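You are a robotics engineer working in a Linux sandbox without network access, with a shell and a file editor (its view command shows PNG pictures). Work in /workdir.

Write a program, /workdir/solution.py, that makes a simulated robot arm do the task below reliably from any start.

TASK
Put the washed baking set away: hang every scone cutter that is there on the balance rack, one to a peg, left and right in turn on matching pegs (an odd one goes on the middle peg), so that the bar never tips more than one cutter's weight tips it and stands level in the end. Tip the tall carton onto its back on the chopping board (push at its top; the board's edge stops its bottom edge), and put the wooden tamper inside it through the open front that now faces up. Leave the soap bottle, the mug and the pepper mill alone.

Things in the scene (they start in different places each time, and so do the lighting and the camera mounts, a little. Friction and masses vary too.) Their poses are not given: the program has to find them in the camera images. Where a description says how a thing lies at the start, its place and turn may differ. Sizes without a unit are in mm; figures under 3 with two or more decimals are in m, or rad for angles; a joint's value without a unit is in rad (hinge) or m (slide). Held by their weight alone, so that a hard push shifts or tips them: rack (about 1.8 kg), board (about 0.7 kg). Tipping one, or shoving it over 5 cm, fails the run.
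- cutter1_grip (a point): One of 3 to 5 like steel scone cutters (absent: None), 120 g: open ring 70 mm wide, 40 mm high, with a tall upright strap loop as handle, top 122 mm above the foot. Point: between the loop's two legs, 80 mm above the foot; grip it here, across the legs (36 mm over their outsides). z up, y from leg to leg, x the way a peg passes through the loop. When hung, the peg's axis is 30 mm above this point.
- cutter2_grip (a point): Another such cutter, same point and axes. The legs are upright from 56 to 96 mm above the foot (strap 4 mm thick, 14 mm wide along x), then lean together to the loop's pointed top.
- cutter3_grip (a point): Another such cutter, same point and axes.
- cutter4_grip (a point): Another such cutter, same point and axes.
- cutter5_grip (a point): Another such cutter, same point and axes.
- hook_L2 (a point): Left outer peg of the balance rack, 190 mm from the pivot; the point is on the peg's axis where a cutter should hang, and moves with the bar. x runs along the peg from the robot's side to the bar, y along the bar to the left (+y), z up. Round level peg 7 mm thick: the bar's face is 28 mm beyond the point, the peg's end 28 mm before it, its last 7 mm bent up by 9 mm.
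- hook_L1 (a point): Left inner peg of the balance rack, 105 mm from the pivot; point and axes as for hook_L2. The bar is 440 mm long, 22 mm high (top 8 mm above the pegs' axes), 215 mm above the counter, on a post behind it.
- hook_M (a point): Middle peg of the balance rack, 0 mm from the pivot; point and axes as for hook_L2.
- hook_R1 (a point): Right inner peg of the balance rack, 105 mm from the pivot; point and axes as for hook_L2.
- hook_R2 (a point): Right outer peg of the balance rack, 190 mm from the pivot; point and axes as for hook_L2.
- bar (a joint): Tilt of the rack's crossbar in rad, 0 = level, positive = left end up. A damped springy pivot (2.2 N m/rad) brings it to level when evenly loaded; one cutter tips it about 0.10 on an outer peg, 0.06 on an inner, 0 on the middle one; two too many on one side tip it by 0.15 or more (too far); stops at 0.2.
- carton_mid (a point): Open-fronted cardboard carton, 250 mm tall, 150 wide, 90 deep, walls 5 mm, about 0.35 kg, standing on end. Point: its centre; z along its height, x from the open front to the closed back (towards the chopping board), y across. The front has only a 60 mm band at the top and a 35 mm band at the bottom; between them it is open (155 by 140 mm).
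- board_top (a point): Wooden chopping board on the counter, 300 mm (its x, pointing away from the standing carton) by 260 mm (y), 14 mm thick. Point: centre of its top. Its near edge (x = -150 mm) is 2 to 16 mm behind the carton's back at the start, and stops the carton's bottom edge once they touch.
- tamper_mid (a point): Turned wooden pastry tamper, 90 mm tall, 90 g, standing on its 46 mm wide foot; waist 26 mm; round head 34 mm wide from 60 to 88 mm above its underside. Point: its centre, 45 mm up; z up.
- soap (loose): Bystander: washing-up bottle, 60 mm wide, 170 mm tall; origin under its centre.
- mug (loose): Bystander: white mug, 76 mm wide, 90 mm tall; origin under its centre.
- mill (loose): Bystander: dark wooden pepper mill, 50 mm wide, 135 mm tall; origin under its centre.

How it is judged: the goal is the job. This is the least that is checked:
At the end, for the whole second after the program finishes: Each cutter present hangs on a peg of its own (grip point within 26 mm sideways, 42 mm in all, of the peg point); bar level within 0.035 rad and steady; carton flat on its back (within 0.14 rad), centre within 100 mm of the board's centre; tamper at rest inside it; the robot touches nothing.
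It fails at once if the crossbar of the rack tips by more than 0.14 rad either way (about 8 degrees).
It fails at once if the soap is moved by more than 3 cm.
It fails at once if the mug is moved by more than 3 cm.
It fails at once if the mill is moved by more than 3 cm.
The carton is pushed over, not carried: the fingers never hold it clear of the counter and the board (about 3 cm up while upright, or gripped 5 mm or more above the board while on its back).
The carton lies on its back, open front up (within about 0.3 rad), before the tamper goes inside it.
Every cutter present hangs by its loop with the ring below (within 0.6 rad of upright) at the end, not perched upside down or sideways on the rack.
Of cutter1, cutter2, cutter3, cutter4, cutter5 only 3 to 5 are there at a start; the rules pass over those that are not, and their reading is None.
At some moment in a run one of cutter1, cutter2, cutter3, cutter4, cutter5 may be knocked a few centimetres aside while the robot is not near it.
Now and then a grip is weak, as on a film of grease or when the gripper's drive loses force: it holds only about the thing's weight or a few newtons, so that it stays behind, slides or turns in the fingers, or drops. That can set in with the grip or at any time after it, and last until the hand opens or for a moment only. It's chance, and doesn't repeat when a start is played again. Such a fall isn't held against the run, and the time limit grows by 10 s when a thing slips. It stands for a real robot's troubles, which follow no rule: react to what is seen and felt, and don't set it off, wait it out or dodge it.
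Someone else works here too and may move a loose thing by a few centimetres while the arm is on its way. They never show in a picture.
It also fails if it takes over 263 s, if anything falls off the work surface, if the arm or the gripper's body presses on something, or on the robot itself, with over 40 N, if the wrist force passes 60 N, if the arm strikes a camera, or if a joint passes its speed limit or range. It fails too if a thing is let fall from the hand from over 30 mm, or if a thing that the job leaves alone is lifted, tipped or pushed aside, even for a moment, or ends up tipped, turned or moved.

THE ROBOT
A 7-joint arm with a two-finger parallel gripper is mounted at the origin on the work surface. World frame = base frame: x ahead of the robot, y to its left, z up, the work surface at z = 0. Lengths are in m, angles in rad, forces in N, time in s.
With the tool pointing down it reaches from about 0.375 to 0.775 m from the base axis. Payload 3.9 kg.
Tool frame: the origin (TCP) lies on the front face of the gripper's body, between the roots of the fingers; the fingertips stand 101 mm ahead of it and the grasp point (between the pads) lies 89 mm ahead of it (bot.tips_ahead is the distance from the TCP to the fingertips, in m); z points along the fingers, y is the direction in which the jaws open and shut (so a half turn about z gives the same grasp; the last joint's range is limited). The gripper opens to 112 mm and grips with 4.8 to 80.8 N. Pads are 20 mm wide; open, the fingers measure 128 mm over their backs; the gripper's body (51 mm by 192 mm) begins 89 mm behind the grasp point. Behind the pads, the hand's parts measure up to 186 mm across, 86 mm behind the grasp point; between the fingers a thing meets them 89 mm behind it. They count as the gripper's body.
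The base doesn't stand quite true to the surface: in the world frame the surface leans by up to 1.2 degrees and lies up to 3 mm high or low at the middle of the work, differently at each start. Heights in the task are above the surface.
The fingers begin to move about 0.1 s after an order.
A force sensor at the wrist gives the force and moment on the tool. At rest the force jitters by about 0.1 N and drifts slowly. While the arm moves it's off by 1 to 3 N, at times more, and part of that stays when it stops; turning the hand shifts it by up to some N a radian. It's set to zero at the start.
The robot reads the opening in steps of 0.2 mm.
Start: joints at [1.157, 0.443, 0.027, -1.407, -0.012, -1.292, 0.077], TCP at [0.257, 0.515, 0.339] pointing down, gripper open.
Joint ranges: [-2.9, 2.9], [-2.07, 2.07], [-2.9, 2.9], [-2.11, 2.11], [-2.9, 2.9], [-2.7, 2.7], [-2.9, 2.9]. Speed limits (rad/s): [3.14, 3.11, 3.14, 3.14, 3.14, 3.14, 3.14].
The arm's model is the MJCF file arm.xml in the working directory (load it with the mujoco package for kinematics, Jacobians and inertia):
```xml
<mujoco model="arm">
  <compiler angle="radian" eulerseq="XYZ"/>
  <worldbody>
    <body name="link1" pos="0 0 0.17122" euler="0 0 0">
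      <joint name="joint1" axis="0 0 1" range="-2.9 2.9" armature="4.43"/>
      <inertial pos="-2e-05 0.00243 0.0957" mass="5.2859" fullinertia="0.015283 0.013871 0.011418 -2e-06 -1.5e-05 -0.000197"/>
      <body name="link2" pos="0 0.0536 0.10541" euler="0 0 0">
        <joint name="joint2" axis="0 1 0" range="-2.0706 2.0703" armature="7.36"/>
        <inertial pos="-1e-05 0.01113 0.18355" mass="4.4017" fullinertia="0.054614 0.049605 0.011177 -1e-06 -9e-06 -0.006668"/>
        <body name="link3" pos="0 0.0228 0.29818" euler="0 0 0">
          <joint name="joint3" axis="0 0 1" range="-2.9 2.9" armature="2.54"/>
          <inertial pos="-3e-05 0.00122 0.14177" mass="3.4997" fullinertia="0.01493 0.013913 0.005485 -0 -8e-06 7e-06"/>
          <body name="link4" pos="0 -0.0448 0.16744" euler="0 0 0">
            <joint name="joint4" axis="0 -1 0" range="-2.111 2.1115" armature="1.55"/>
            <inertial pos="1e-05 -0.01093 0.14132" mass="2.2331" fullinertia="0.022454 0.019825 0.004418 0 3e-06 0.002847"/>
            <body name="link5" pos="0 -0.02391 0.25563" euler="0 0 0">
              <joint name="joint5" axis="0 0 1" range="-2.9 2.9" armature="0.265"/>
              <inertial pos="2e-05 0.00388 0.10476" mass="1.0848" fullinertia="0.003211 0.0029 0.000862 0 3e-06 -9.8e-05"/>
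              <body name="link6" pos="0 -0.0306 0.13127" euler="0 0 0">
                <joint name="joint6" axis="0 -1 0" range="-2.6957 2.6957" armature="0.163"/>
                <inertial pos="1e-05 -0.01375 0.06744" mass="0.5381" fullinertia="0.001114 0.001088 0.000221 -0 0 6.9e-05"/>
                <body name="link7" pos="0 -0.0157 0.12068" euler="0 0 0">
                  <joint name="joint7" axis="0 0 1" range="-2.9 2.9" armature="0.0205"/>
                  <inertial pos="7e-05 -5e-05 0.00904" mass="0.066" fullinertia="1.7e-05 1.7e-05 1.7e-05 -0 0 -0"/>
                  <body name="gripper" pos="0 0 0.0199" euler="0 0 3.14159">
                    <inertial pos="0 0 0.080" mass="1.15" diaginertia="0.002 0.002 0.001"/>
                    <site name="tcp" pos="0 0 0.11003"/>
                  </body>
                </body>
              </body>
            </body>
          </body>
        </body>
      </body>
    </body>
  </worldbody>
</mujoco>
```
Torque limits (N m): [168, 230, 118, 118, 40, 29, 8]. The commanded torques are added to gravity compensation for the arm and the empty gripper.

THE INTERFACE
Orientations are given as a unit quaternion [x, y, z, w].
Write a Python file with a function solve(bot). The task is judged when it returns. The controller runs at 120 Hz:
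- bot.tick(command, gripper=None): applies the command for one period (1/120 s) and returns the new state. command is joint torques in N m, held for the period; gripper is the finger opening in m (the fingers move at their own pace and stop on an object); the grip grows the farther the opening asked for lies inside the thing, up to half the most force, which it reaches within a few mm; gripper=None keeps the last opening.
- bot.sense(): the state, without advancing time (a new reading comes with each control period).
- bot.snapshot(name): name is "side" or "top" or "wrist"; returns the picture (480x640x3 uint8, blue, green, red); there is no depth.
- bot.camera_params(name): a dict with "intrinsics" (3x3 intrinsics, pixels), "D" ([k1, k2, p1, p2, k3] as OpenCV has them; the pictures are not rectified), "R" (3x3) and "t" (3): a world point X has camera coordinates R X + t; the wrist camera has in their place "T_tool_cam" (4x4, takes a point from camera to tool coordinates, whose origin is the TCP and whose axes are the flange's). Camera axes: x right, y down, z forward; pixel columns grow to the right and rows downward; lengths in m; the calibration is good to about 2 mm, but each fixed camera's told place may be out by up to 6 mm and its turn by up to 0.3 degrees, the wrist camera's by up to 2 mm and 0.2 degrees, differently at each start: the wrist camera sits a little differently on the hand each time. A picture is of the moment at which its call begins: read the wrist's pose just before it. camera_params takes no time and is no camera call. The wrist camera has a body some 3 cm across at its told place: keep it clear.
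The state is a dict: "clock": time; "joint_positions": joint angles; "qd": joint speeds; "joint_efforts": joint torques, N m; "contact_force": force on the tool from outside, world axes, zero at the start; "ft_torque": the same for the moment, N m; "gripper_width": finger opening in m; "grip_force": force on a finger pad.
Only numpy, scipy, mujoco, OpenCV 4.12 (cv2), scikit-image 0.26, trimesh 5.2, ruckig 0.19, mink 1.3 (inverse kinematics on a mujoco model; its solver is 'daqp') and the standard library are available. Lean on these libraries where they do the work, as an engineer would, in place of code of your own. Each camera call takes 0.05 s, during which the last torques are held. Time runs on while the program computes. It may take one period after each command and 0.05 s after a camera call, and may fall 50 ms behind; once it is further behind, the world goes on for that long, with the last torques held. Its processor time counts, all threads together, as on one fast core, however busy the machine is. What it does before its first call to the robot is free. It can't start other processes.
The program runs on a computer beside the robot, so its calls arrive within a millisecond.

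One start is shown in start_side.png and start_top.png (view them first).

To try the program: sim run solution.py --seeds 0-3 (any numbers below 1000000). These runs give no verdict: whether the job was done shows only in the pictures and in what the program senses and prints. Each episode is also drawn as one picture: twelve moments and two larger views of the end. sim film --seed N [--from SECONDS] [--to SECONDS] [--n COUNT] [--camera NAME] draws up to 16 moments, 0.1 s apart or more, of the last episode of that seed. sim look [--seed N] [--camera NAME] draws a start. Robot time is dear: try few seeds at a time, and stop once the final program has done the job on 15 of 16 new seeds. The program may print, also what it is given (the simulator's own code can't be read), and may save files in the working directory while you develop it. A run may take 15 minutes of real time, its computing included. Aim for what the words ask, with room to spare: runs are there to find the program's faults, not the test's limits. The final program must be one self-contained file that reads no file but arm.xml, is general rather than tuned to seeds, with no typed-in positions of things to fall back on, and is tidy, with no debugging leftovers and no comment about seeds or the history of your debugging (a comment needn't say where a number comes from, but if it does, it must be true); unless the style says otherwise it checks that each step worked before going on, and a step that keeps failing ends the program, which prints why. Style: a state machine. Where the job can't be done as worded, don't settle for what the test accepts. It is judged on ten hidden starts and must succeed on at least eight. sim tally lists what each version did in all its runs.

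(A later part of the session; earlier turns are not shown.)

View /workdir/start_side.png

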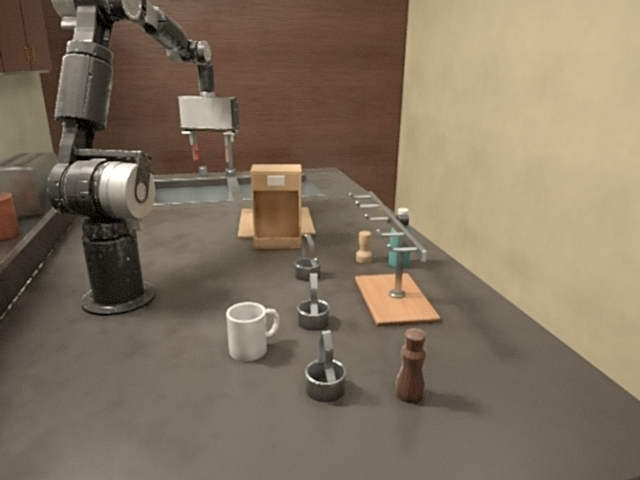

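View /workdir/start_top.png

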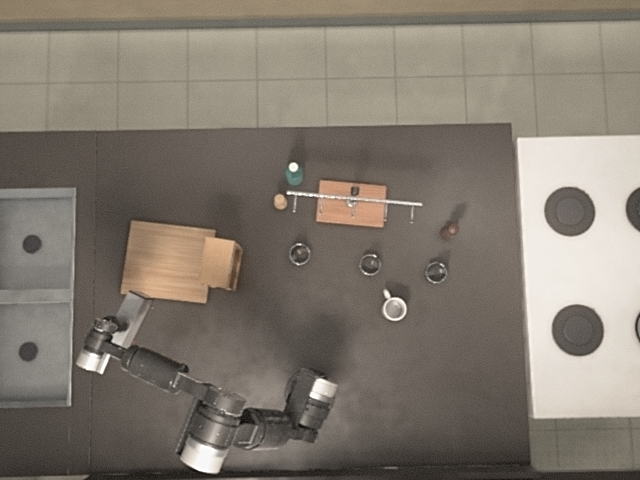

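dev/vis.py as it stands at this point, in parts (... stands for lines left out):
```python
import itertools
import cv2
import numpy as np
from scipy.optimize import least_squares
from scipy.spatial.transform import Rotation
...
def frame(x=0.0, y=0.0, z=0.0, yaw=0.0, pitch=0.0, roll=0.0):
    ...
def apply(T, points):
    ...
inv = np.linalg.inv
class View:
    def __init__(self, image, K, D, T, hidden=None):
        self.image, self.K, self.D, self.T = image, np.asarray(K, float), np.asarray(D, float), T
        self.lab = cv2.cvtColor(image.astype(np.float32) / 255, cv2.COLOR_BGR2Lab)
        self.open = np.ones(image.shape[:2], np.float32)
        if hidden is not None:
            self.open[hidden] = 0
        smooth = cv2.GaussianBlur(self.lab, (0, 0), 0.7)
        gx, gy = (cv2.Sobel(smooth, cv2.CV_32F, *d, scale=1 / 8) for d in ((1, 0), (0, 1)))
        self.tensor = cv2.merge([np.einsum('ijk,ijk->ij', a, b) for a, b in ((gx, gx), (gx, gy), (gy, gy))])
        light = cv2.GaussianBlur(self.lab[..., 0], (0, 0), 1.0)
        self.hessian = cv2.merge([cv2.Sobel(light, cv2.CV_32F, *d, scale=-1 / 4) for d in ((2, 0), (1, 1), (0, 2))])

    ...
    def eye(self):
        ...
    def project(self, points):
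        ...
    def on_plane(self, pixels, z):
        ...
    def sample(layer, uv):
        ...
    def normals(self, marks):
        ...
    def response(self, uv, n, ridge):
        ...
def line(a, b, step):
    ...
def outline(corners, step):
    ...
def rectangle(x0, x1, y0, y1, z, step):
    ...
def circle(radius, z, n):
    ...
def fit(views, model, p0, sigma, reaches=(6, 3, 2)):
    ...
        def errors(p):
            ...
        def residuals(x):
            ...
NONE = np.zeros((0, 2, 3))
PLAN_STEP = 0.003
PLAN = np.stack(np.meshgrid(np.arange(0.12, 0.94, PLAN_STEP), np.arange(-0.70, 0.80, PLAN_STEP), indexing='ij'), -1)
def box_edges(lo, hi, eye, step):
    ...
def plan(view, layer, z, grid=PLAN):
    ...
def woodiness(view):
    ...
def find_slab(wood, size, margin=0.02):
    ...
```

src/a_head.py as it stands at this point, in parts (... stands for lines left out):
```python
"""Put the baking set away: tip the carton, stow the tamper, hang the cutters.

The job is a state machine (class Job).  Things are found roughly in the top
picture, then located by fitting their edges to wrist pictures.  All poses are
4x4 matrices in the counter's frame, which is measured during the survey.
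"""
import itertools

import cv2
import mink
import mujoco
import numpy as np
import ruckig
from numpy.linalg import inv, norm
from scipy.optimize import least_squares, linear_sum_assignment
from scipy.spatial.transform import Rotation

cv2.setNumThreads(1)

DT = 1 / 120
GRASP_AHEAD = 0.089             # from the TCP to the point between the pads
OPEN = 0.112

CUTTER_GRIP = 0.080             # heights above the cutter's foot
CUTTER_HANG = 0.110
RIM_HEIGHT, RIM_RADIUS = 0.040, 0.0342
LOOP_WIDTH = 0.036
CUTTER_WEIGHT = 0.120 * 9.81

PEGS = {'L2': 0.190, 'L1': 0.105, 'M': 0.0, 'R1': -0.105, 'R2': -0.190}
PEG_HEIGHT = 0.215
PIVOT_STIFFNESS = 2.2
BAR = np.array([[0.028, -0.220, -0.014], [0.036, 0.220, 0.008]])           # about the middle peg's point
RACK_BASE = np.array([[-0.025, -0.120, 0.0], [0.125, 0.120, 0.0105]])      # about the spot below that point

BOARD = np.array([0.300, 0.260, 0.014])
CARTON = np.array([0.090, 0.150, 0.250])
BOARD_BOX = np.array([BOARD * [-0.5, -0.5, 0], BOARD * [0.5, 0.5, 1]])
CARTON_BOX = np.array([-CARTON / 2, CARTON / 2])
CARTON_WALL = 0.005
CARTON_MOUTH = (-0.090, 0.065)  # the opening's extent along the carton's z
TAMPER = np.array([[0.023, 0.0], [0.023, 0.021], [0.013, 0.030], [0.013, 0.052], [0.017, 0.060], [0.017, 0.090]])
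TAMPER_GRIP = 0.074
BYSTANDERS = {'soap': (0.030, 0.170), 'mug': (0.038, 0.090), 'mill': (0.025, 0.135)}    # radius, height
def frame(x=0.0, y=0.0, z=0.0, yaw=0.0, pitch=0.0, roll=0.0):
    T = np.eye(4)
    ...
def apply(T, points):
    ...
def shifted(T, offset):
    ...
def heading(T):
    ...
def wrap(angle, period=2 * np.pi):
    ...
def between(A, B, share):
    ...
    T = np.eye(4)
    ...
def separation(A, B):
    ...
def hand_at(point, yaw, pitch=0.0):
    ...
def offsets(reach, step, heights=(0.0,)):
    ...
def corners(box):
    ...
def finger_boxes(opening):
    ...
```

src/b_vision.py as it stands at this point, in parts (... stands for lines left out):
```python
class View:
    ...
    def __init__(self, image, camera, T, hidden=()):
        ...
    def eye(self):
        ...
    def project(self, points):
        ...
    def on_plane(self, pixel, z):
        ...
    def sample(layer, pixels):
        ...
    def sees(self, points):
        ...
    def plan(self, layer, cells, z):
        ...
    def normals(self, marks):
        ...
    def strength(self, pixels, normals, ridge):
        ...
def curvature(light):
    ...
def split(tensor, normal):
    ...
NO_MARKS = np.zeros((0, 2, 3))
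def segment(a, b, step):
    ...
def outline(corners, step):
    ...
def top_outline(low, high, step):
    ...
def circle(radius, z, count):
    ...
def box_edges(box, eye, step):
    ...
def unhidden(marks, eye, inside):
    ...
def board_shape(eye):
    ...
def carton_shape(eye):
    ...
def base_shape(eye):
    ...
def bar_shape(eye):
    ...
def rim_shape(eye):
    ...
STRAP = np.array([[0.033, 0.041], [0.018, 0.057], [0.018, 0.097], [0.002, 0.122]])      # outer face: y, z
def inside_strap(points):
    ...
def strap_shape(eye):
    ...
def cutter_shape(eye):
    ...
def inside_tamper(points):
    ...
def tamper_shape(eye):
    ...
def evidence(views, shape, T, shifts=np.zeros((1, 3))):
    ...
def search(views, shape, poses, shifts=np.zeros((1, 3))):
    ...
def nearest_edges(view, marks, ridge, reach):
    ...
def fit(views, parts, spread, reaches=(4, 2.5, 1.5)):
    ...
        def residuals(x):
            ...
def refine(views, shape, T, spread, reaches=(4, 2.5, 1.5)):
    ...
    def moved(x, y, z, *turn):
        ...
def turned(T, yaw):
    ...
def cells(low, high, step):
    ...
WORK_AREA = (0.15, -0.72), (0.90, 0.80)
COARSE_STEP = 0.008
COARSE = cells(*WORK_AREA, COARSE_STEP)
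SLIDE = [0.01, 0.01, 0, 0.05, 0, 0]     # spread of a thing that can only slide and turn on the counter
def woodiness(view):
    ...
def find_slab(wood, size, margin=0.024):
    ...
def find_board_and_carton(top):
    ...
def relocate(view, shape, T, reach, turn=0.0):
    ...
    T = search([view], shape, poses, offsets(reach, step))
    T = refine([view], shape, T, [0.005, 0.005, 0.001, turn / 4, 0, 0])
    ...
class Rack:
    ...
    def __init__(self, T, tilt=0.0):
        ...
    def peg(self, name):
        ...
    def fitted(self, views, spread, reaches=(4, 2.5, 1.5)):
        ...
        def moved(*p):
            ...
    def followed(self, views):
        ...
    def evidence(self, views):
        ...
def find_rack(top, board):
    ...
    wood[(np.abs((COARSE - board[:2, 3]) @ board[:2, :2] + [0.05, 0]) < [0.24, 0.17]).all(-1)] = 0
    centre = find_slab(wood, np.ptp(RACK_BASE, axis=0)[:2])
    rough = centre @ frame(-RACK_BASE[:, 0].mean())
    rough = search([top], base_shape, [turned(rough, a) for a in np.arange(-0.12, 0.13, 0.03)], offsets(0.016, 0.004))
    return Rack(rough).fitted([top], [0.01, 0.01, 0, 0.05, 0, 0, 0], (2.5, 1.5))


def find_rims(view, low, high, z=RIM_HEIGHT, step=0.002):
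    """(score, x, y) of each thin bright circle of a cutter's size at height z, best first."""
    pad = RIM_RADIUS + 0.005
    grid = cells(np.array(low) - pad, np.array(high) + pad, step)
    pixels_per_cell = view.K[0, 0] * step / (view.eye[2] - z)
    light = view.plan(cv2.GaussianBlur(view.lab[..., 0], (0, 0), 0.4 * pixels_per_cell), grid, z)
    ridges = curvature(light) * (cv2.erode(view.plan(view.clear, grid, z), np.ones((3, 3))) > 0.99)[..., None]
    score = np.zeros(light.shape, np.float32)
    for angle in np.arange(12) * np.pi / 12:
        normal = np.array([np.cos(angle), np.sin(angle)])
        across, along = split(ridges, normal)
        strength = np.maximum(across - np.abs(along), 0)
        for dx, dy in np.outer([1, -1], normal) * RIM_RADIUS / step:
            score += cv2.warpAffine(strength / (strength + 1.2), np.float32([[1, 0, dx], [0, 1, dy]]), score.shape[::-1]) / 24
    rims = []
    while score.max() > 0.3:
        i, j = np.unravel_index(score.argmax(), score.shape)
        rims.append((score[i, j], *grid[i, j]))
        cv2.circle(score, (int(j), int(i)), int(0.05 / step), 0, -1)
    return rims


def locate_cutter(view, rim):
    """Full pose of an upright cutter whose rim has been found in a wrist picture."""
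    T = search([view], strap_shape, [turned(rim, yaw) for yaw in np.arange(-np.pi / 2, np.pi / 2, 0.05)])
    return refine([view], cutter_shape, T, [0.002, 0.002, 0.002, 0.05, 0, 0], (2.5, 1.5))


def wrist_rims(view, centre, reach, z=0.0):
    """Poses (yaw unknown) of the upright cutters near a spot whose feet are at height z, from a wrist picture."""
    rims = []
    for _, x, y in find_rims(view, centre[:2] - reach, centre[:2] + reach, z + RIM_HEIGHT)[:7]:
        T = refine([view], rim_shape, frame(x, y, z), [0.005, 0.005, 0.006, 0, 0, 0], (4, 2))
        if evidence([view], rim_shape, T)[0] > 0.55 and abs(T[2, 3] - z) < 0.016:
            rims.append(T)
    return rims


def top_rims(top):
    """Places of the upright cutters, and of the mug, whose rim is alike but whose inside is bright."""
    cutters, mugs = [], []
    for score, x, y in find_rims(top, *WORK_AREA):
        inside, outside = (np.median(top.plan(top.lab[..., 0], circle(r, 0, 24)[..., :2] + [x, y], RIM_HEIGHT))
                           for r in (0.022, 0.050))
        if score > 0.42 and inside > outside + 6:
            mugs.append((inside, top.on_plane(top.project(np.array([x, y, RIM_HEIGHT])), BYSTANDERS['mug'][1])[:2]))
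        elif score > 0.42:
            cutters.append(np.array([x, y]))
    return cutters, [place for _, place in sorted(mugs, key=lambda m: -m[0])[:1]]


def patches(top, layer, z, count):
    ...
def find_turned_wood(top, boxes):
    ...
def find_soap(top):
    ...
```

```bash
cd /workdir; cat > src/c_arm.py <<'E'

# ---------------------------------------------------------------- the arm

class Bump(Exception):
    """A move met an unexpected force."""


class Slip(Exception):
    """The thing in the hand has gone or is going."""


class Failure(Exception):
    """The job can't go on."""


class Arm:
    """Straight guarded moves of the grasp point under computed-torque control, and pictures."""

    BANDWIDTH = np.array([26.0, 26, 26, 28, 34, 34, 40])
    DRY_FRICTION = np.array([9.5, 14, 5, 5.4, 1.7, 1.25, 0.45])
    VISCOUS_FRICTION = np.array([8, 12, 5, 4.8, 0.7, 0.8, 0.37])

    def __init__(self, bot):
        self.model = mujoco.MjModel.from_xml_path('arm.xml')
        self.model.opt.gravity[:] = 0
        self.data = mujoco.MjData(self.model)
        self.config = mink.Configuration(self.model)
        self.reach = mink.FrameTask('tcp', 'site', position_cost=1.0, orientation_cost=0.3, lm_damping=1e-2)
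        self.elbow_up = mink.PostureTask(self.model, cost=[0, 0, 0.003, 0, 0, 0, 0])
        self.elbow_up.set_target(np.zeros(7))
        self.limits = [mink.ConfigurationLimit(self.model, min_distance_from_limits=0.025)]
        self.bot = bot
        self.cameras = {name: bot.camera_params(name) for name in ('top', 'wrist')}
        self.state = bot.sense()
        self.q, self.qd, self.integral = np.array(self.state['joint_positions']), np.zeros(7), np.zeros(7)
        self.force = np.zeros(3)
        self.counter = np.eye(4)        # the counter's frame in the base frame
        self.top_error = np.eye(4)      # correction to the top camera's told pose
        self.gripped = None             # width of the thing in the hand
        self.goal = self.hand()

    @property
    def width(self):
        return self.state['gripper_width']

    def hand(self, q=None):
        self.data.qpos[:] = self.state['joint_positions'] if q is None else q
        mujoco.mj_kinematics(self.model, self.data)
        tcp = np.eye(4)
        tcp[:3, :3], tcp[:3, 3] = self.data.site_xmat[0].reshape(3, 3), self.data.site_xpos[0]
        return inv(self.counter) @ tcp @ frame(z=GRASP_AHEAD)

    def joints_for(self, hand, q, rounds=1):
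        self.config.update(q)
        self.reach.set_target(mink.SE3.from_matrix(self.counter @ hand @ frame(z=-GRASP_AHEAD)))
        for _ in range(rounds):
            step = mink.solve_ik(self.config, [self.reach, self.elbow_up], 1.0, 'daqp', 1e-4, limits=self.limits)
            self.config.integrate_inplace(step, 1.0)
        return self.config.q.copy()

    def can_reach(self, hand):
        bearing = np.arctan2(hand[1, 3], hand[0, 3])
        twist = bearing - heading(hand)
        if abs(twist) > 2.5:
            return False
        q = self.joints_for(hand, np.array([bearing, 0.5, 0, -1.5, 0, -1.2, twist]), 7)
        return -2.075 < q[3] < -0.35 and q[5] < -0.2 and abs(q[6]) < 2.7 and separation(self.hand(q), hand) < 0.001

    def tick(self, q, opening=None):
        """Track the joint goal q for one period."""
        qd = (q - self.q) / DT
        qdd = np.clip((qd - self.qd) / DT, -15, 15)
        error = self.q - self.state['joint_positions']
        self.integral = np.clip(self.integral + 4 * error * DT, -0.02, 0.02)
        w = self.BANDWIDTH
        self.data.qpos[:], self.data.qvel[:] = self.state['joint_positions'], qd
        self.data.qacc[:] = qdd + w * w * (error + self.integral) + 1.8 * w * ((qd + self.qd) / 2 - self.state['qd'])
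        mujoco.mj_inverse(self.model, self.data)
        torque = self.data.qfrc_inverse + self.DRY_FRICTION * np.tanh(qd / 0.01) + self.VISCOUS_FRICTION * qd
        self.q, self.qd = q, qd
        self.state = self.bot.tick(torque, opening)
        self.force += 0.25 * (self.state['contact_force'] - self.force)

    def wait(self, seconds, opening=None):
        for _ in range(round(seconds / DT)):
            self.tick(self.q, opening)

    def rest(self):
        """Leave the arm to gravity compensation and joint friction, so that it keeps still while the program thinks."""
        self.state = self.bot.tick(np.zeros(7))

    def slipping(self):
        return self.gripped is not None and self.width < self.gripped - 0.003

    def move(self, goal, speed=0.45, max_force=15.0, until=None):
        """Move straight to goal.  Returns True if until(change of force) ended the move early."""
        start, length, force = self.goal, separation(self.goal, goal), self.force.copy()
        if length < 1e-4:
            return False
        planner, now, then = ruckig.Ruckig(1, DT), ruckig.InputParameter(1), ruckig.OutputParameter(1)
        now.target_position, now.max_velocity = [length], [speed]
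        now.max_acceleration, now.max_jerk = [min(3.5 * speed + 0.1, 1.3)], [10.0]
        result, reason = ruckig.Result.Working, None
        while result == ruckig.Result.Working:
            result = planner.update(now, then)
            then.pass_to_input(now)
            self.goal = between(start, goal, then.new_position[0] / length)
            self.tick(self.joints_for(self.goal, self.q))
            if reason is None:
                if norm(self.force - force) > max_force:
                    reason = Bump(f'{norm(self.force - force):.0f} N on the hand')
                elif self.slipping():
                    reason = Slip('the fingers closed further')
                elif until and until(self.force - force):
                    reason = True
                if reason:
                    now.control_interface = ruckig.ControlInterface.Velocity
                    now.max_acceleration, now.max_jerk = [3.0], [80.0]
        self.wait(0.03)
        self.rest()
        if isinstance(reason, Exception):
            raise reason
        return bool(reason)

    def follow(self, path, speed=0.45, max_force=15.0):
        for goal in path:
            if abs(heading(goal) - heading(self.goal)) > 2.5:       # the last joint can't go the short way round
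                halfway = (self.goal[:3, 3] + goal[:3, 3]) / 2
                self.move(hand_at(halfway, (heading(goal) + heading(self.goal)) / 2), speed, max_force)
            self.move(goal, speed, max_force)

    def fingers(self, opening):
        """Send the fingers to an opening and wait until they stop."""
        self.gripped = None
        self.wait(0.2, opening)
        for _ in range(40):
            before = self.width
            self.wait(0.07)
            if abs(self.width - before) < 0.0003:
                break
        self.rest()

    def grip(self, narrowest, widest):
        """Close the fingers; True if they stopped on something of a width in the given range."""
        self.fingers(max(narrowest - 0.007, 0))
        if narrowest < self.width < widest:
            self.gripped = self.width
        return self.gripped is not None

    def look(self, name='wrist'):
        self.wait(0.08)
        self.rest()
        hand, camera = self.hand(), self.cameras[name]
        image = self.bot.snapshot(name)
        if name == 'top':
            T = np.eye(4)
            T[:3, :3], T[:3, 3] = camera['R'], camera['t']
            return View(image, camera, inv(self.counter) @ self.top_error @ inv(T), [apply(hand, corners(HAND_BODY))])
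        hidden = [apply(hand, corners(box)) for box in (*finger_boxes(self.width), HAND_IN_PICTURE)]
        return View(image, camera, hand @ frame(z=-GRASP_AHEAD) @ camera['T_tool_cam'], hidden)

E
cat > src/d_plan.py <<'E'

# ---------------------------------------------------------------- keeping clear of things
# Obstacles are clouds of surface points; the hand is a few boxes and its load a few cylinders.

CLOUD_STEP = 0.007
SAFE_HEIGHT = 0.290             # of the grasp point: the empty hand then passes over everything
STAND_OFF = 0.070               # from the grasp, where the hand takes a last look

CUTTER_LOAD = ((0.035, 0.0, 0.042), (0.026, 0.042, 0.057), (0.019, 0.057, 0.122))      # radius, bottom, top
TAMPER_LOAD = ((0.023, 0.0, 0.030), (0.017, 0.030, 0.090))


def box_cloud(box):
    axes = [np.linspace(a, b, int((b - a) / CLOUD_STEP) + 2) for a, b in box.T]
    points = np.stack(np.meshgrid(*axes), -1).reshape(-1, 3)
    return points[((points == box[0]) | (points == box[1]))[:, :2].any(1) | (points[:, 2] == box[1, 2])]


def round_cloud(cylinders):
    rings = []
    for radius, bottom, top in cylinders:
        levels = [(radius, z) for z in np.linspace(bottom, top, int((top - bottom) / 0.012) + 2)]
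        levels += [(r, top) for r in np.arange(0.003, radius, 0.010)]
        rings += [circle(r, z, int(2 * np.pi * r / CLOUD_STEP) + 2)[:, 0] for r, z in levels]
    return np.concatenate(rings)


CUTTER_CLOUD, TAMPER_CLOUD = round_cloud(CUTTER_LOAD), round_cloud(TAMPER_LOAD)
CARTON_CLOUD = np.concatenate([box_cloud(CARTON_BOX)[::2], box_cloud(BOARD_BOX)[:0]])
BAR_CLOUD = np.concatenate([box_cloud(BAR)] + [box_cloud(np.array(box) + [0, y, 0]) for y in PEGS.values() for box in (
    [[-0.021, -0.0035, -0.0035], [0.028, 0.0035, 0.0035]], [[-0.031, -0.0035, 0.0], [-0.021, 0.0035, 0.0125]])])
STAND_CLOUD = np.concatenate([box_cloud(RACK_BASE), box_cloud(np.array([[0.037, -0.016, 0.0], [0.082, 0.016, 0.236]]))])


class Space:
    """Room for the hand, at some opening and perhaps with a load (cylinders, pose in the hand), among obstacles."""

    FAR = 0.05

    def __init__(self, cloud, opening, load=None):
        self.cloud, self.load = cloud.astype(np.float32), load
        boxes = np.concatenate([finger_boxes(opening), [HAND_BODY, HAND_CAMERA, HAND_WRIST]]).astype(np.float32)
        self.centres, self.halves = boxes.mean(1), (boxes[:, 1] - boxes[:, 0]) / 2

    def clearance(self, hand):
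        points = apply(inv(hand).astype(np.float32), self.cloud)
        points = points[(np.abs(points[:, :2]) < 0.15).all(1) & (points[:, 2] < 0.17)]
        if not len(points):
            return self.FAR
        outside = np.maximum(np.abs(points[:, None] - self.centres) - self.halves, 0)
        gap = np.sqrt(np.einsum('ijk,ijk->ij', outside, outside).min())
        if self.load:
            cylinders, pose = self.load
            x, y, z = apply(inv(pose), points).T
            for radius, bottom, top in cylinders:
                gap = min(gap, np.hypot(np.maximum(np.hypot(x, y) - radius, 0), z - np.clip(z, bottom, top)).min())
        return min(gap, self.FAR)

    def passable(self, path, margin):
        """Whether the hand keeps the margin along the path; where it starts with less, it may not lose any."""
        allowed = min(margin, self.clearance(path[0]) - 0.001)
        for start, end in itertools.pairwise(path):
            length, share = separation(start, end), 0.0
            while length > 1e-4 and share < 1:
                gap = self.clearance(between(start, end, share))
                if gap < allowed or gap == 0:
                    return False
                allowed = max(allowed, min(margin, gap - 0.001))
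                share += max(gap - margin, 0.006) / length
        return self.clearance(path[-1]) >= allowed


def at_height(hand, z):
    return shifted(hand, (0, 0, z - hand[2, 3]))


def ways_up(space, arm, start, height, margin, lifts=(0.0,)):
    """Clear paths from start up to a height: straight if possible, else with a lift and a step aside first."""
    asides = [np.zeros(3)] + [distance * np.array([np.cos(a), np.sin(a), 0]) for distance in (0.03, 0.06, 0.10, 0.15)
                              for a in heading(start) + np.pi + np.array([0, 1, -1, 2, -2, 3, -3, 4, -4, 5, -5, 6]) * np.pi / 6]
    for aside, lift in itertools.product(asides, lifts):
        low = [shifted(start, (0, 0, lift)), shifted(start, aside + (0, 0, lift))] if aside.any() else []
        path = [start, *low]
        path.append(at_height(path[-1], max(height, path[-1][2, 3])))
        if space.passable(path, margin) and all(map(arm.can_reach, path[-2:])):
            yield path


def way_in(cloud, target, arm, grasp, opening, margin):
    """A path from the safe height to the grasp whose last leg comes over the target between the fingers; or None."""
    around, with_target = Space(cloud, opening), Space(np.concatenate([cloud, target]), opening)
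    if around.clearance(grasp) < margin or not arm.can_reach(grasp):
        return None
    pitch, back = np.arcsin(grasp[2, 0]), -frame(yaw=heading(grasp))[:3, 0]
    for lean in (pitch, pitch / 2, pitch + 0.4, pitch - 0.4):
        near = shifted(grasp, STAND_OFF * (np.sin(lean) * back + [0, 0, np.cos(lean)]))
        if around.passable([grasp, near], margin) and arm.can_reach(near):
            for path in ways_up(with_target, arm, near, SAFE_HEIGHT, margin):
                return [*path[::-1], grasp]
    return None


def way_across(space, arm, start, goal, heights, margin):
    """A path for the loaded hand, up from start, across at the lowest of the heights that is clear, and to goal."""
    for height in heights:
        end = [at_height(goal, max(height, goal[2, 3])), goal]
        if not (space.passable(end[::-1], margin) and all(map(arm.can_reach, end))):
            continue
        for path in itertools.islice(ways_up(space, arm, start, height, margin, (0.020, 0.050)), 6):
            if space.passable([path[-1], end[0]], margin) and arm.can_reach(between(path[-1], end[0], 0.5)):
                return path[1:] + end
    return None

E
cat > src/e_job.py <<'E'

# ---------------------------------------------------------------- the job

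class Grasp:
    """A way to take hold of a thing: the hand's pose in the thing's frame and the widths involved."""

    def __init__(self, pose, opening, widths, hangs=False):
        self.pose, self.opening, self.widths, self.hangs = pose, opening, widths, hangs


def hanging_grasps():
    """Grasps across the loop's legs, from which the cutter can go straight onto a peg."""
    return [Grasp(hand_at((0, 0, CUTTER_GRIP), 0, pitch), 0.068, (0.033, 0.041), True)
            for pitch in (0, 0.1, 0.2, 0.3, -0.1, 0.4, -0.2, 0.5)]


def clearing_grasps():
    """Grasps that only serve to pull a cutter out from under the rack."""
    grasps = []
    for pitch, twist in itertools.product((0, 0.2, -0.2, 0.4, -0.4, 0.55, -0.55, 0.7, -0.7), (0, 0.25, -0.25)):
        grasps.append(Grasp(hand_at((0, 0, 0.086), twist, pitch), 0.068, (0.033, 0.043)))
        grasps += [Grasp(hand_at((0, 0, 0.106), side + twist, pitch), 0.052, (0.011, 0.026)) for side in (np.pi / 2, -np.pi / 2)]
    return grasps


def tamper_grasps(tamper):
    if tamper[2, 2] < 0.7:
        along = np.arctan2(tamper[1, 2], tamper[0, 2])
        waist = apply(tamper, [0, 0, 0.042])
        return [Grasp(inv(tamper) @ hand_at(waist, yaw, pitch), 0.066, (0.022, 0.044))
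                for pitch in (0, 0.25, -0.25, 0.5, -0.5) for yaw in (along, along + np.pi)]
    bearing = np.arctan2(tamper[1, 3], tamper[0, 3])
    turns = sorted(np.arange(-1.8, 1.81, 0.2), key=abs)
    return [Grasp(inv(tamper) @ hand_at(apply(tamper, [0, 0, TAMPER_GRIP]), bearing + turn, pitch), 0.066, (0.030, 0.038))
            for pitch in (0, 0.2, -0.2, 0.4, -0.4, 0.6, -0.6) for turn in turns]


class Job:
    """The state machine: each state is a method that acts, checks the outcome and returns the next state."""

    MAX_SETBACKS = 5            # for any one kind of setback

    def __init__(self, bot):
        self.arm = Arm(bot)
        self.rack = self.board = self.carton = self.tamper = None
        self.bystanders = []    # point clouds
        self.standing = []      # poses of the cutters on the counter
        self.hung = set()       # names of the loaded pegs
        self.total = 0
        self.stowed = False
        self.held = None        # pose in the hand of the thing gripped
        self.peg = None         # where the cutter in the hand is to go
        self.setbacks = collections.Counter()

    def run(self):
        state = self.survey
        try:
            while state:
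                self.say(state.__name__)
                try:
                    state = state()
                except (Bump, Slip) as trouble:
                    self.setback(f'{type(trouble).__name__.lower()} in {state.__name__}', trouble)
                    state = self.recover
        except Failure as reason:
            self.say(f'giving up: {reason}')

    def say(self, text):
        print(f"{self.arm.state['clock']:6.1f} s  {text}")

    def setback(self, kind, detail=None):
        self.say(f'  {kind}' + (f' ({detail})' if detail else ''))
        self.setbacks[kind] += 1
        if self.setbacks[kind] >= self.MAX_SETBACKS:
            raise Failure(f'{kind}, {self.MAX_SETBACKS} times')

    # ------------------------------------------------------------ what is where

    def obstacles(self, but=None):
        """Point cloud of everything known on the counter, but for one thing given by its pose."""
        clouds = [apply(self.rack.T, STAND_CLOUD), apply(self.rack.bar, BAR_CLOUD), apply(self.carton, CARTON_CLOUD)]
        clouds += [apply(T, CUTTER_CLOUD) for T in self.standing if T is not but]
        clouds += [self.rack.peg(name) - [0, 0, CUTTER_HANG] + CUTTER_CLOUD for name in self.hung]
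        if self.tamper is not None and self.tamper is not but:
            clouds.append(apply(self.tamper, TAMPER_CLOUD))
        return np.concatenate(clouds + self.bystanders)

    def floor(self, point):
        """Height of what a thing at this place would stand on."""
        if self.carton[2, 2] < 0.5 and (np.abs(apply(inv(self.carton), point)[1:]) < CARTON[1:] / 2).all():
            return BOARD[2] + CARTON_WALL
        for T, (low, high) in ((self.board, BOARD_BOX), (self.rack.T, RACK_BASE)):
            local = apply(inv(T), point)[:2]
            if (local > low[:2]).all() and (local < high[:2]).all():
                return high[2]
        return 0.0

    def note_cutters(self, rims):
        """Enter sighted cutters in the list, each in place of the one it most likely is."""
        distances = np.array([[norm(T[:2, 3] - rim[:2, 3]) for T in self.standing] for rim in rims])
        distances = np.minimum(distances.reshape(len(rims), len(self.standing)), 0.1)
        known = {i: j for i, j in zip(*linear_sum_assignment(distances)) if distances[i, j] < 0.066}
        for i, rim in enumerate(rims):
            if i in known:
                self.standing[known[i]] = rim
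            else:
                self.standing.append(rim)

    def forget(self, cutter):
        self.standing = [T for T in self.standing if T is not cutter]

    def census(self, views, spots):
        """List the standing cutters anew from wrist pictures, going to look at any of the spots not yet explained."""
        self.standing = []
        for view in views:
            self.note_cutters(wrist_rims(view, view.eye, 0.32))
        for spot in spots:
            if all(norm(T[:2, 3] - spot) > 0.05 for T in self.standing) and self.arm.can_reach(self.viewpoint(spot)):
                self.note_cutters(wrist_rims(self.look_from(self.viewpoint(spot)), spot, 0.15))

    # ------------------------------------------------------------ moves that states share

    def viewpoint(self, spot, height=SAFE_HEIGHT, yaw=None):
        """A hand pose from which the wrist camera looks down on a spot."""
        yaw = np.arctan2(spot[1], spot[0]) if yaw is None else yaw
        return hand_at((*(spot[:2] - 0.04 * np.array([np.cos(yaw), np.sin(yaw)])), height), yaw)

    def rack_viewpoint(self, y):
        return hand_at(apply(self.rack.T, [-0.12, y, 0.32]), heading(self.rack.T), 0.28)

    def rise(self):
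        """Take the empty hand up to the safe height."""
        if self.arm.goal[2, 3] < SAFE_HEIGHT - 0.002:
            space = Space(self.obstacles(), self.arm.width)
            paths = (path for margin in (0.010, 0.003) for path in ways_up(space, self.arm, self.arm.goal, SAFE_HEIGHT, margin))
            self.arm.follow(next(paths, [at_height(self.arm.goal, SAFE_HEIGHT)]), 0.3)

    def look_from(self, hand):
        self.rise()
        self.arm.wait(DT, OPEN)
        self.arm.follow([hand])
        return self.arm.look()

    def take(self, thing, grasp, path, sight):
        """Go in along a path and grip the thing, following it with sight(view, pose).  Returns its pose, or None."""
        arm = self.arm
        arm.wait(DT, grasp.opening)
        arm.follow(path[:1])
        arm.follow(path[1:-1], 0.3, 8)
        for near in (True, False):
            seen = sight(arm.look(), thing)
            if seen is None or norm(seen[:2, 3] - thing[:2, 3]) > (0.008 if near else 0.005):
                self.setback('the thing to be gripped had moved')
                arm.follow(path[-2::-1], 0.3, 8)
                return None
            if near:
                thing = seen
                arm.move(thing @ grasp.pose, 0.10, 5)
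        if not arm.grip(*grasp.widths):
            self.setback('the fingers missed', f'{arm.width * 1000:.1f} mm apart')
            arm.fingers(grasp.opening)
            arm.follow(path[-2::-1], 0.3, 8)
            return None
        self.held = inv(grasp.pose)
        return thing

    def put_down(self, hand):
        """Lower the load until it lands, at about this hand pose, and let go."""
        arm = self.arm
        arm.move(shifted(hand, (0, 0, min(0.03, arm.goal[2, 3] - hand[2, 3]))), 0.2, 6)
        arm.move(shifted(hand, (0, 0, -0.003)), 0.04, until=lambda force: force[2] > 2.5)
        self.let_go()

    def let_go(self):
        self.arm.fingers(min((self.arm.gripped or LOOP_WIDTH) + 0.024, OPEN))
        self.held = None

    # ------------------------------------------------------------ states: survey and carton

    def survey(self):
        """Find everything in the top picture, then measure the rack, the counter and the cutters with the wrist."""
        arm = self.arm
        top = arm.look('top')
        self.board, self.carton = find_board_and_carton(top)
        self.rack = rough = find_rack(top, self.board)
        if min(rough.evidence([top]), evidence([top], board_shape, self.board)[0]) < 0.4:
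            self.setback('rack or board not found')
            return self.survey
        arm.move(at_height(arm.goal, 0.32))
        views = [self.look_from(self.rack_viewpoint(y)) for y in (-0.2, 0.0, 0.2)]
        rack = measure_rack(views, rough)
        if rack.evidence(views) < 0.4:
            raise Failure('the wrist camera does not confirm the rack')

        self.rack = Rack(frame(*rack.T[:2, 3], 0, heading(rack.T)))
        arm.counter = rack.T @ inv(self.rack.T)
        arm.goal = inv(arm.counter) @ arm.goal
        arm.top_error = rack.T @ inv(rough.T)
        for view in views:
            view.T = inv(arm.counter) @ view.T
        correction = self.rack.T @ inv(rough.T)
        top.T, self.board, self.carton = correction @ top.T, correction @ self.board, correction @ self.carton

        spots, mug = top_rims(top)
        tamper, mill = find_turned_wood(top, self.wooden_boxes())
        for name, places in (('soap', find_soap(top)), ('mug', mug), ('mill', mill)):
            radius, height = BYSTANDERS[name]
            self.bystanders += [round_cloud([(radius + 0.004, 0, height)]) + [*place, 0] for place in places]
        self.tamper = frame(*tamper[0]) if tamper else None
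        self.census(views, spots)
        self.total = len(self.standing)
        self.say(f'  {self.total} cutters')
        return self.tip_carton

    def wooden_boxes(self):
        return [(self.board, BOARD_BOX), (self.carton, CARTON_BOX), (self.rack.T, RACK_BASE)]

    def tip_carton(self):
        """Push the carton's top band with the sides of both fingers until it falls onto the board."""
        arm = self.arm
        for _ in range(3):
            expected = self.carton
            view = self.look_from(hand_at(apply(expected, [-0.075, 0, 0.195]), heading(expected)))
            self.carton, support = relocate(view, carton_shape, expected, 0.06, 0.3)
            if support < 0.35 or separation(self.carton, expected) < 0.025:
                break
        if support < 0.35:
            self.setback('standing carton not found')
            self.carton = expected
            return self.check_carton

        def fingertips(lean, ahead=0.0):
            """The hand against the top band when the carton leans about its bottom back edge."""
            edge = self.carton @ frame(CARTON[0] / 2 + ahead, 0, -CARTON[2] / 2, pitch=lean)
            return hand_at(apply(edge, [-CARTON[0], 0, 0.222]) + apply(frame(yaw=heading(edge)), [-0.010, 0, 0.012]), heading(edge))

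        arm.wait(DT, 0.060)
        arm.move(at_height(fingertips(0, -0.022), SAFE_HEIGHT))
        arm.move(fingertips(0, -0.022), 0.2, 6)
        arm.follow([fingertips(0.28, 0.005), fingertips(0.56, 0.012)], 0.08, 10)
        arm.wait(0.5)
        return self.check_carton

    def check_carton(self):
        """See that the carton lies on its back on the board."""
        fallen = at_height(self.carton @ frame(0.165, pitch=np.pi / 2), BOARD[2] + CARTON[0] / 2)
        self.arm.move(at_height(self.arm.goal, 0.32), 0.3)
        view = self.look_from(self.viewpoint(fallen[:2, 3], 0.34, heading(self.carton)))
        fallen, support = relocate(view, carton_shape, fallen, 0.07, 0.35)
        if support < 0.4:
            self.setback('the carton is not on its back')
            return self.tip_carton
        self.carton = refine([view], carton_shape, fallen, [0.003, 0.003, 0.002, 0.02, 0.03, 0.03])
        if self.carton[2, 0] > -np.cos(0.12) or norm(self.carton[:2, 3] - self.board[:2, 3]) > 0.13:
            raise Failure('the carton fell askew or beside the board')
        return self.pick_tamper

    # ------------------------------------------------------------ states: tamper

    def sight_tamper(self, view, near, reach=0.012):
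        T, support = relocate(view, tamper_shape, near, reach, 0.0 if near[2, 2] > 0.7 else 0.1)
        return T if support > 0.4 else None

    def pick_tamper(self):
        """Grip the tamper in a way that also lets it reach the carton."""
        if self.tamper is not None:
            spot = self.tamper[:3, 3]
            self.tamper = find_tamper(self.look_from(self.viewpoint(spot)), spot, 0.07, self.floor)
        if self.tamper is None:
            return self.search_tamper
        tamper = self.tamper
        if self.floor(apply(tamper, [0, 0, 0.045])) > BOARD[2]:
            return self.check_tamper
        cloud = self.obstacles(but=tamper)
        for margin, grasp in itertools.product((0.014, 0.008, 0.004), tamper_grasps(tamper)):
            path = way_in(cloud, apply(tamper, TAMPER_CLOUD), self.arm, tamper @ grasp.pose, grasp.opening, margin)
            if path and self.way_to_carton(cloud, path[-1], inv(grasp.pose), margin):
                break
        else:
            raise Failure('no clear way to grip the tamper')
        gripped = self.take(tamper, grasp, path, self.sight_tamper)
        if gripped is None:
            return self.pick_tamper
        self.tamper = gripped
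        return self.stow_tamper

    def way_to_carton(self, cloud, start, held, margin):
        """A path that brings the tamper over the middle of the carton's opening, and the hand's pose to put it down."""
        space = Space(cloud, 0.034, (TAMPER_LOAD, held))
        middle = apply(self.carton, [0, 0, np.mean(CARTON_MOUTH)])
        centre = apply(start @ held, [0, 0, 0.045])
        above_foot = start[2, 3] - self.floor(centre)
        for turn in (0, 0.5, -0.5, 1.0, -1.0, 1.5, -1.5):
            down = frame(*middle[:2], BOARD[2] + CARTON_WALL, turn) @ shifted(start, (*-centre[:2], -self.floor(centre)))
            heights = [above_foot + z for z in (0.130, 0.190, 0.255)]
            path = self.arm.can_reach(down) and way_across(space, self.arm, start, at_height(down, heights[0]), heights, margin)
            if path:
                return path, down
        return None

    def stow_tamper(self):
        """Carry the tamper over the carton and put it down inside."""
        cloud = self.obstacles(but=self.tamper)
        plans = (self.way_to_carton(cloud, self.arm.goal, self.held, margin) for margin in (0.014, 0.008, 0.003))
        path, down = next(filter(None, plans), (None, None))
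        if path is None:
            self.setback('no clear way to the carton')
            self.let_go()
            return self.pick_tamper
        self.arm.follow(path, 0.25, 8)
        self.tamper = down @ self.held
        self.put_down(down)
        self.arm.move(shifted(self.arm.goal, -0.08 * self.arm.goal[:3, 2]), 0.2, 8)
        return self.check_tamper

    def check_tamper(self):
        """See that the tamper is in the carton."""
        middle = apply(self.carton, [0, 0, np.mean(CARTON_MOUTH)])
        self.tamper = find_tamper(self.look_from(self.viewpoint(middle)), middle, 0.07, self.floor)
        self.stowed = self.tamper is not None and self.floor(apply(self.tamper, [0, 0, 0.045])) > BOARD[2]
        return self.inspect_rack if self.stowed else self.search_tamper

    def search_tamper(self):
        raise Failure('tamper lost')

    # ------------------------------------------------------------ states: cutters

    def inspect_rack(self):
        """See how the bar stands and which pegs are loaded, and decide what comes next."""
        view = self.look_from(self.rack_viewpoint(0))
        self.rack = self.rack.followed([view])
        self.hung = {name for name in PEGS if hangs_on(view, self.rack.peg(name), heading(self.rack.T))}
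        self.note_cutters(wrist_rims(view, view.eye, 0.32))
        self.say(f'  bar at {self.rack.tilt:+.3f} rad; hung: {sorted(self.hung)}; standing: {len(self.standing)}')
        if len(self.hung) + len(self.standing) != self.total:
            return self.search_cutters
        return self.pick_cutter if self.standing else self.finish

    def search_cutters(self):
        raise Failure('cutter lost')

    def next_pegs(self):
        """The pegs that may be loaded next: the match of a lone cutter, else a new pair, else the middle one."""
        partner = {'L1': 'R1', 'R1': 'L1', 'L2': 'R2', 'R2': 'L2'}
        lone = [partner[name] for name in self.hung if name in partner and partner[name] not in self.hung]
        if lone:
            return lone[:1]
        if len(self.standing) == 1:
            return ['M']
        pair = ['L1', 'R1'] if 'L1' not in self.hung else ['L2', 'R2']
        return pair if self.first_side == 'L' or not self.hung else pair[::-1]

    def on_peg(self, name, held, along=-0.005, height=THREADING_HEIGHT):
        """The hand pose that puts the held cutter `along` the peg from its point, the peg `height` above its foot."""
        for lean in (0, 0.08, 0.16, 0.24):
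            peg = frame(*self.rack.peg(name), heading(self.rack.T))
            poses = [peg @ frame(x, pitch=lean) @ frame(z=-z) @ inv(held) for x, z in ((along, height), (BEFORE_PEG, height), (0, 0.13))]
            if all(map(self.arm.can_reach, poses[1:])):
                break
        return poses[0]

    def way_to_peg(self, cloud, start, held, name, margin):
        space = Space(cloud, LOOP_WIDTH, (CUTTER_LOAD, held))
        goal = self.on_peg(name, held, BEFORE_PEG)
        return way_across(space, self.arm, start, goal, [goal[2, 3] + z for z in (0.004, 0.03, 0.13)], margin)

    def room_under(self, name, but):
        """Whether a cutter can hang on this peg without meeting one that stands on the counter."""
        return all(norm(T[:2, 3] - self.rack.peg(name)[:2]) > 0.070 for T in self.standing if T is not but)

    def way_to_free_spot(self, cloud, start, held, margin):
        """A path for the held cutter to the nearest open place in front of the rack, and the hand's pose there."""
        space = Space(cloud, self.arm.width if self.arm.gripped else LOOP_WIDTH, (CUTTER_LOAD, held))
        cutter = start @ held
        spots = apply(self.rack.T, [[x, y, 0] for x in np.arange(-0.26, -0.11, 0.03) for y in np.arange(-0.39, 0.40, 0.03)])
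        spots = [p for p in spots if 0.44 < norm(p) < 0.70 and not self.floor(p)
                 and norm(cloud[cloud[:, 2] > 0.005, :2] - p[:2], axis=1).min() > 0.060]
        square = wrap(heading(self.rack.T) - heading(cutter), np.pi)
        for spot, turn in itertools.product(sorted(spots, key=lambda p: norm(p - cutter[:3, 3]))[:25], (square, 0)):
            down = frame(*spot, heading(cutter) + turn) @ inv(held)
            if self.arm.can_reach(down) and space.clearance(down) > margin:
                path = way_across(space, self.arm, start, shifted(down, (0, 0, 0.02)), down[2, 3] + np.array([0.02, 0.15, 0.26]), margin)
                if path:
                    return path, down
        return None

    def sight_cutter(self, view, near):
        T, support = relocate(view, cutter_shape, near, 0.008, 0.1)
        return T if support > 0.35 else None

    def pick_cutter(self):
        """Grip the cutter nearest the rack, choosing its peg; one that can't go straight there is moved first."""
        by_nearness = sorted(self.standing, key=lambda T: norm(apply(inv(self.rack.T), T[:3, 3])[:2] * [1, 0.1] - [0.06, 0]))
        choices = [(T, name) for T in by_nearness for name in self.next_pegs() if self.room_under(name, T)]
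        expected, self.peg = choices[0] if choices else (by_nearness[0], None)

        view = self.look_from(self.viewpoint(expected[:2, 3], yaw=heading(self.rack.T)))
        self.note_cutters(rims := wrist_rims(view, expected[:2, 3], 0.17))
        rim = min(rims, key=lambda T: norm(T[:2, 3] - expected[:2, 3]), default=None)
        if rim is None or norm(rim[:2, 3] - expected[:2, 3]) > 0.066:
            self.setback('a cutter is not where it was')
            return self.search_cutters
        cutter = locate_cutter(view, rim)
        cutter = turned(cutter, wrap(heading(cutter) - heading(self.rack.T), np.pi) + heading(self.rack.T) - heading(cutter))

        cloud = self.obstacles(but=rim)
        hanging, clearing = hanging_grasps() if self.peg else [], clearing_grasps()
        for margin, grasp in [(m, g) for m, grasps in ((0.014, hanging), (0.008, hanging), (0.014, clearing), (0.008, clearing),
                                                       (0.004, hanging + clearing)) for g in grasps]:
            path = way_in(cloud, apply(cutter, CUTTER_CLOUD), self.arm, cutter @ grasp.pose, grasp.opening, margin)
            if path and (self.way_to_peg(cloud, path[-1], inv(grasp.pose), self.peg, min(margin, 0.008)) if grasp.hangs
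                         else self.way_to_free_spot(cloud, path[-1], inv(grasp.pose), margin)):
                break
        else:
            raise Failure('no clear way to grip a cutter')
        if self.take(cutter, grasp, path, self.sight_cutter) is None:
            return self.pick_cutter
        self.forget(rim)
        return self.carry_cutter if grasp.hangs else self.set_cutter_down

    def feel_for_slip(self):
        """Look at the cutter in the hand; Slip if it has shifted more than a little."""
        held = locate_held(self.arm.look(), self.arm.hand(), self.held)
        if held is None:
            raise Slip('the cutter is not seen in the hand')
        shift, self.held = separation(held, self.held), held
        self.say(f'  held {shift*1000:.1f}')
        if shift > 0.012:
            raise Slip(f'the cutter shifted by {shift * 1000:.0f} mm')

    def carry_cutter(self):
        """Bring the cutter in front of its peg."""
        arm = self.arm
        arm.move(shifted(arm.goal, (0, 0, 0.018)), 0.1, 8)
        self.feel_for_slip()
        cloud = self.obstacles()
        paths = (self.way_to_peg(cloud, arm.goal, self.held, self.peg, margin) for margin in (0.012, 0.007, 0.003))
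        path = next(filter(None, paths), None)
        if path is None:
            self.setback('no clear way to the peg')
            return self.set_cutter_down
        arm.follow(path, 0.25, 8)
        self.feel_for_slip()
        return self.hang_cutter

    def hang_cutter(self):
        """Thread the loop over the peg, and lower it with the bar until the peg has its weight."""
        arm, name = self.arm, self.peg
        arm.move(self.on_peg(name, self.held, BEFORE_PEG), 0.1, 5)
        arm.move(self.on_peg(name, self.held), 0.10, 4)
        self.feel_for_slip()
        sag = CUTTER_WEIGHT * PEGS[name] ** 2 / PIVOT_STIFFNESS
        arm.move(shifted(self.on_peg(name, self.held, height=CUTTER_HANG), (0, 0, 0.001 - 0.85 * sag)), 0.03, until=lambda force: force[2] > 2.5)
        self.arm.look()
        self.let_go()
        if not self.hung:
            self.first_side = name[0]
        arm.move(shifted(arm.goal, -0.075 * arm.goal[:3, 2]), 0.2, 8)
        return self.inspect_rack

    def set_cutter_down(self):
        """Stand the held cutter on an open part of the counter, to be gripped afresh."""
        cloud = self.obstacles()
        plans = (self.way_to_free_spot(cloud, self.arm.goal, self.held, margin) for margin in (0.012, 0.007, 0.003))
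        path, down = next(filter(None, plans), (None, None))
        if path is None:
            raise Failure('nowhere to set a cutter down')
        self.arm.follow(path, 0.2, 8)
        cutter = down @ self.held
        self.put_down(down)
        self.arm.move(shifted(self.arm.goal, -0.06 * self.arm.goal[:3, 2]), 0.2, 8)
        self.standing.append(cutter)
        return self.pick_cutter

    def recover(self):
        self.arm.look()
        self.arm.wait(0.5)
        self.arm.look()
        self.let_go()
        self.rise()
        self.arm.look()
        self.arm.look('top')
        raise Failure('trouble')

    def finish(self):
        """Check that the bar is level and still."""
        self.arm.wait(1.0)
        self.say('done')


def solve(bot):
    Job(bot).run()
E
python3 - <<'E'
s=open('src/a_head.py').read()
s=s.replace("import itertools\n","import collections\nimport itertools\n")
s=s.replace("OPEN = 0.112\n","""OPEN = 0.112
HAND_BODY = np.array([[-0.026, -0.096, -0.185], [0.026, 0.096, -0.084]])       # boxes about the grasp point
HAND_CAMERA = np.array([[0.020, -0.032, -0.205], [0.092, 0.015, -0.157]])
HAND_WRIST = np.array([[-0.050, -0.050, -0.380], [0.050, 0.050, -0.185]])
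HAND_IN_PICTURE = np.array([[-0.100, -0.150, -0.100], [0.026, 0.150, -0.083]])
""")
s=s.replace("PIVOT_STIFFNESS = 2.2\n","PIVOT_STIFFNESS = 2.2\nTHREADING_HEIGHT = 0.082        # of the peg above the cutter's foot, while the loop passes over its bent end\nBEFORE_PEG = -0.090             # where the cutter waits, clear of those that hang\n")
open('src/a_head.py','w').write(s)
s=open('src/b_vision.py').read()
s=s.replace("def find_rims",'''def measure_rack(views, rough):
    """The rack's pose in all six degrees of freedom from several wrist pictures, while its bar is level."""
    T = search(views, base_shape, [rough.T], offsets(0.018, 0.002, (-0.007, 0, 0.007)))
    rack = Rack(T).fitted(views, [0.01, 0.01, 0.01, 0.02, 0, 0, 0], (3, 2))
    bar = search(views, bar_shape, [rack.bar], offsets(0.007, 0.001, (-0.002, 0, 0.002)))
    rack = Rack(shifted(rack.T, bar[:3, 3] - rack.bar[:3, 3]))
    return rack.fitted(views, [0.01, 0.01, 0.01, 0.02, 0.02, 0.02, 0], (5, 3, 2, 1.5))


def find_rims''')
s=s.replace("def wrist_rims",'''def locate_held(view, hand, held):
    """Pose in the hand of a cutter that was last seen at `held` there, or None if it isn't between the fingers."""
    pads = hand @ held @ frame(*inv(held)[:3, 3])

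    def moved(*p):
        return pads @ frame(*p) @ inv(pads) @ hand @ held

    shifts = [pads[:3, :3] @ [x, 0, z] for x in np.arange(-0.004, 0.005, 0.002) for z in np.arange(-0.040, 0.007, 0.003)]
    start = search([view], cutter_shape, [moved(0, 0, 0, 0, pitch) for pitch in np.arange(-0.3, 0.31, 0.05)], np.array(shifts))
    pads, held = shifted(pads, (0, 0, 0)), inv(hand) @ start
    T = moved(*fit([view], lambda *p: [(cutter_shape, moved(*p))], [0.002, 0.002, 0.004, 0.02, 0.03, 0.01]))
    return inv(hand) @ T if evidence([view], rim_shape, T)[0] > 0.3 else None


def hangs_on(view, peg, yaw):
    """Whether a cutter hangs upright from the peg whose point this is."""
    T = frame(*(peg - [0, 0, CUTTER_HANG]), yaw)
    T = search([view], rim_shape, [T], offsets(0.02, 0.002, (-0.005, 0, 0.005)))
    T = refine([view], rim_shape, T, [0.003, 0.003, 0.003, 0, 0.05, 0.05])
    return evidence([view], rim_shape, T)[0] > 0.5


def find_tamper(view, spot, reach, floor):
    """Pose of the tamper near a spot, standing or lying on whatever floor(point) says is there; or None."""
    base = frame(*spot[:2], floor(spot))
    standing, support = relocate(view, tamper_shape, base, reach)
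    standing, support = relocate(view, tamper_shape, standing, 0.006)
    return standing if support > 0.45 else None


def wrist_rims''')
s=s.replace("""        inside, outside = (np.median(top.plan(top.lab[..., 0], circle(r, 0, 24)[..., :2] + [x, y], RIM_HEIGHT))
                           for r in (0.022, 0.050))
        if score > 0.42 and inside > outside + 6:""","""        around = cells((-0.055, -0.055), (0.056, 0.056), 0.003)
        light, radius = top.plan(top.lab[..., 0], around + [x, y], RIM_HEIGHT), norm(around, axis=-1)
        inside = np.median(light[radius < 0.038]) - np.median(light[radius > 0.046])
        if score > 0.42 and inside > 5:""")
open('src/b_vision.py','w').write(s)
s=open('src/d_plan.py').read()
s=s.replace("CARTON_CLOUD = np.concatenate([box_cloud(CARTON_BOX)[::2], box_cloud(BOARD_BOX)[:0]])","CARTON_CLOUD = box_cloud(CARTON_BOX)")
open('src/d_plan.py','w').write(s)
s=open('src/e_job.py').read()
s=s.replace("        self.total = 0\n","        self.total = 0\n        self.first_side = 'L'\n")
open('src/e_job.py','w').write(s)
E
cat > dev/rec.py <<'E'

# ---- recording wrapper for development
import pickle, traceback
class Rec:
    def __init__(s,bot): s.bot=bot; s.shots=[]; s.log=[]; s.job=None; s.said=[]; s.g=0.112
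    def sense(s): return s.bot.sense()
    def camera_params(s,n): return s.bot.camera_params(n)
    def tick(s,c,g=None):
        st=s.bot.tick(c,g); s.g=s.g if g is None else g
        s.log.append(np.r_[st['clock'],st['joint_positions'],st['contact_force'],st['gripper_width'],st['grip_force'],s.job.arm.goal[:3,3],s.g,st['ft_torque'],s.job.arm.q]); return st
    def snapshot(s,n):
        a=s.job.arm; im=s.bot.snapshot(n)
        s.shots.append(dict(n=n,t=a.state['clock'],hand=a.hand(),w=a.width,im=cv2.imencode('.png',im,[cv2.IMWRITE_PNG_COMPRESSION,0])[1],counter=a.counter.copy(),top_error=a.top_error.copy(),held=s.job.held,rack=s.job.rack and (s.job.rack.T,s.job.rack.tilt),carton=s.job.carton,board=s.job.board,tamper=s.job.tamper,standing=list(s.job.standing),state=s.said[-1][1] if s.said else ''))
        return im
def solve(bot):
    r=Rec(bot); r.job=j=Job(r); say=j.say
    def say2(t):
        say(t)
        if not t.startswith(' '): r.said.append((j.arm.state['clock'],t))
    j.say=say2
    if 'HOOK' in globals(): HOOK(j)
    try: j.run()
    except Exception: print(traceback.format_exc())
    fn=f'data/r_{int(abs(j.arm.cameras["top"]["t"][0])*1e6)}.pkl'; print('FILE',fn)
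    pickle.dump(dict(shots=r.shots,log=np.array(r.log),cams=j.arm.cameras,said=r.said),open(fn,'wb'))
E
cat > build.sh <<'E'
cd /workdir; cat src/[a-e]_*.py > solution.py; cat solution.py $HOOK dev/rec.py > dev/run.py
E
cat > go.sh <<'E'
cd /workdir; sh build.sh; sim run dev/run.py --seeds $1 > last.txt; python3 - <<'P'
import re,os
for l in open('last.txt'):
    m=re.match(r'seed (\d+):',l)
    if m: s=m[1]
    m=re.search(r'FILE (\S+)',l)
    if m: os.rename(m[1],f'data/r{s}.pkl')
P
cat last.txt
E
time sh go.sh 5
```

```text
seed 5: ran (42.41 s, 3.02 s of it while the program computed)
  peaks (forces smoothed over 0.04 s; joint_speed as a share of its limit): {'wrist_N': 21.79, 'joint_speed': 0.57}
  printed:
       0.0 s  survey
       9.2 s    3 cutters
       9.2 s  tip_carton
      15.4 s  check_carton
      16.7 s  pick_tamper
      22.6 s  stow_tamper
      28.7 s  check_tamper
      31.2 s  inspect_rack
      33.2 s    bar at -0.000 rad; hung: []; standing: 3
      33.2 s  pick_cutter
      37.8 s  carry_cutter
      38.4 s    held 34.9
      38.4 s    slip in carry_cutter (the cutter shifted by 35 mm)
      38.4 s  recover
      41.1 s  giving up: trouble
    FILE data/r_34807.pkl
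seed 5 drawn, picture: /workdir/pics/film_11_5.png
1 run

real	1m54.281s
user	0m0.109s
sys	0m0.037s
```

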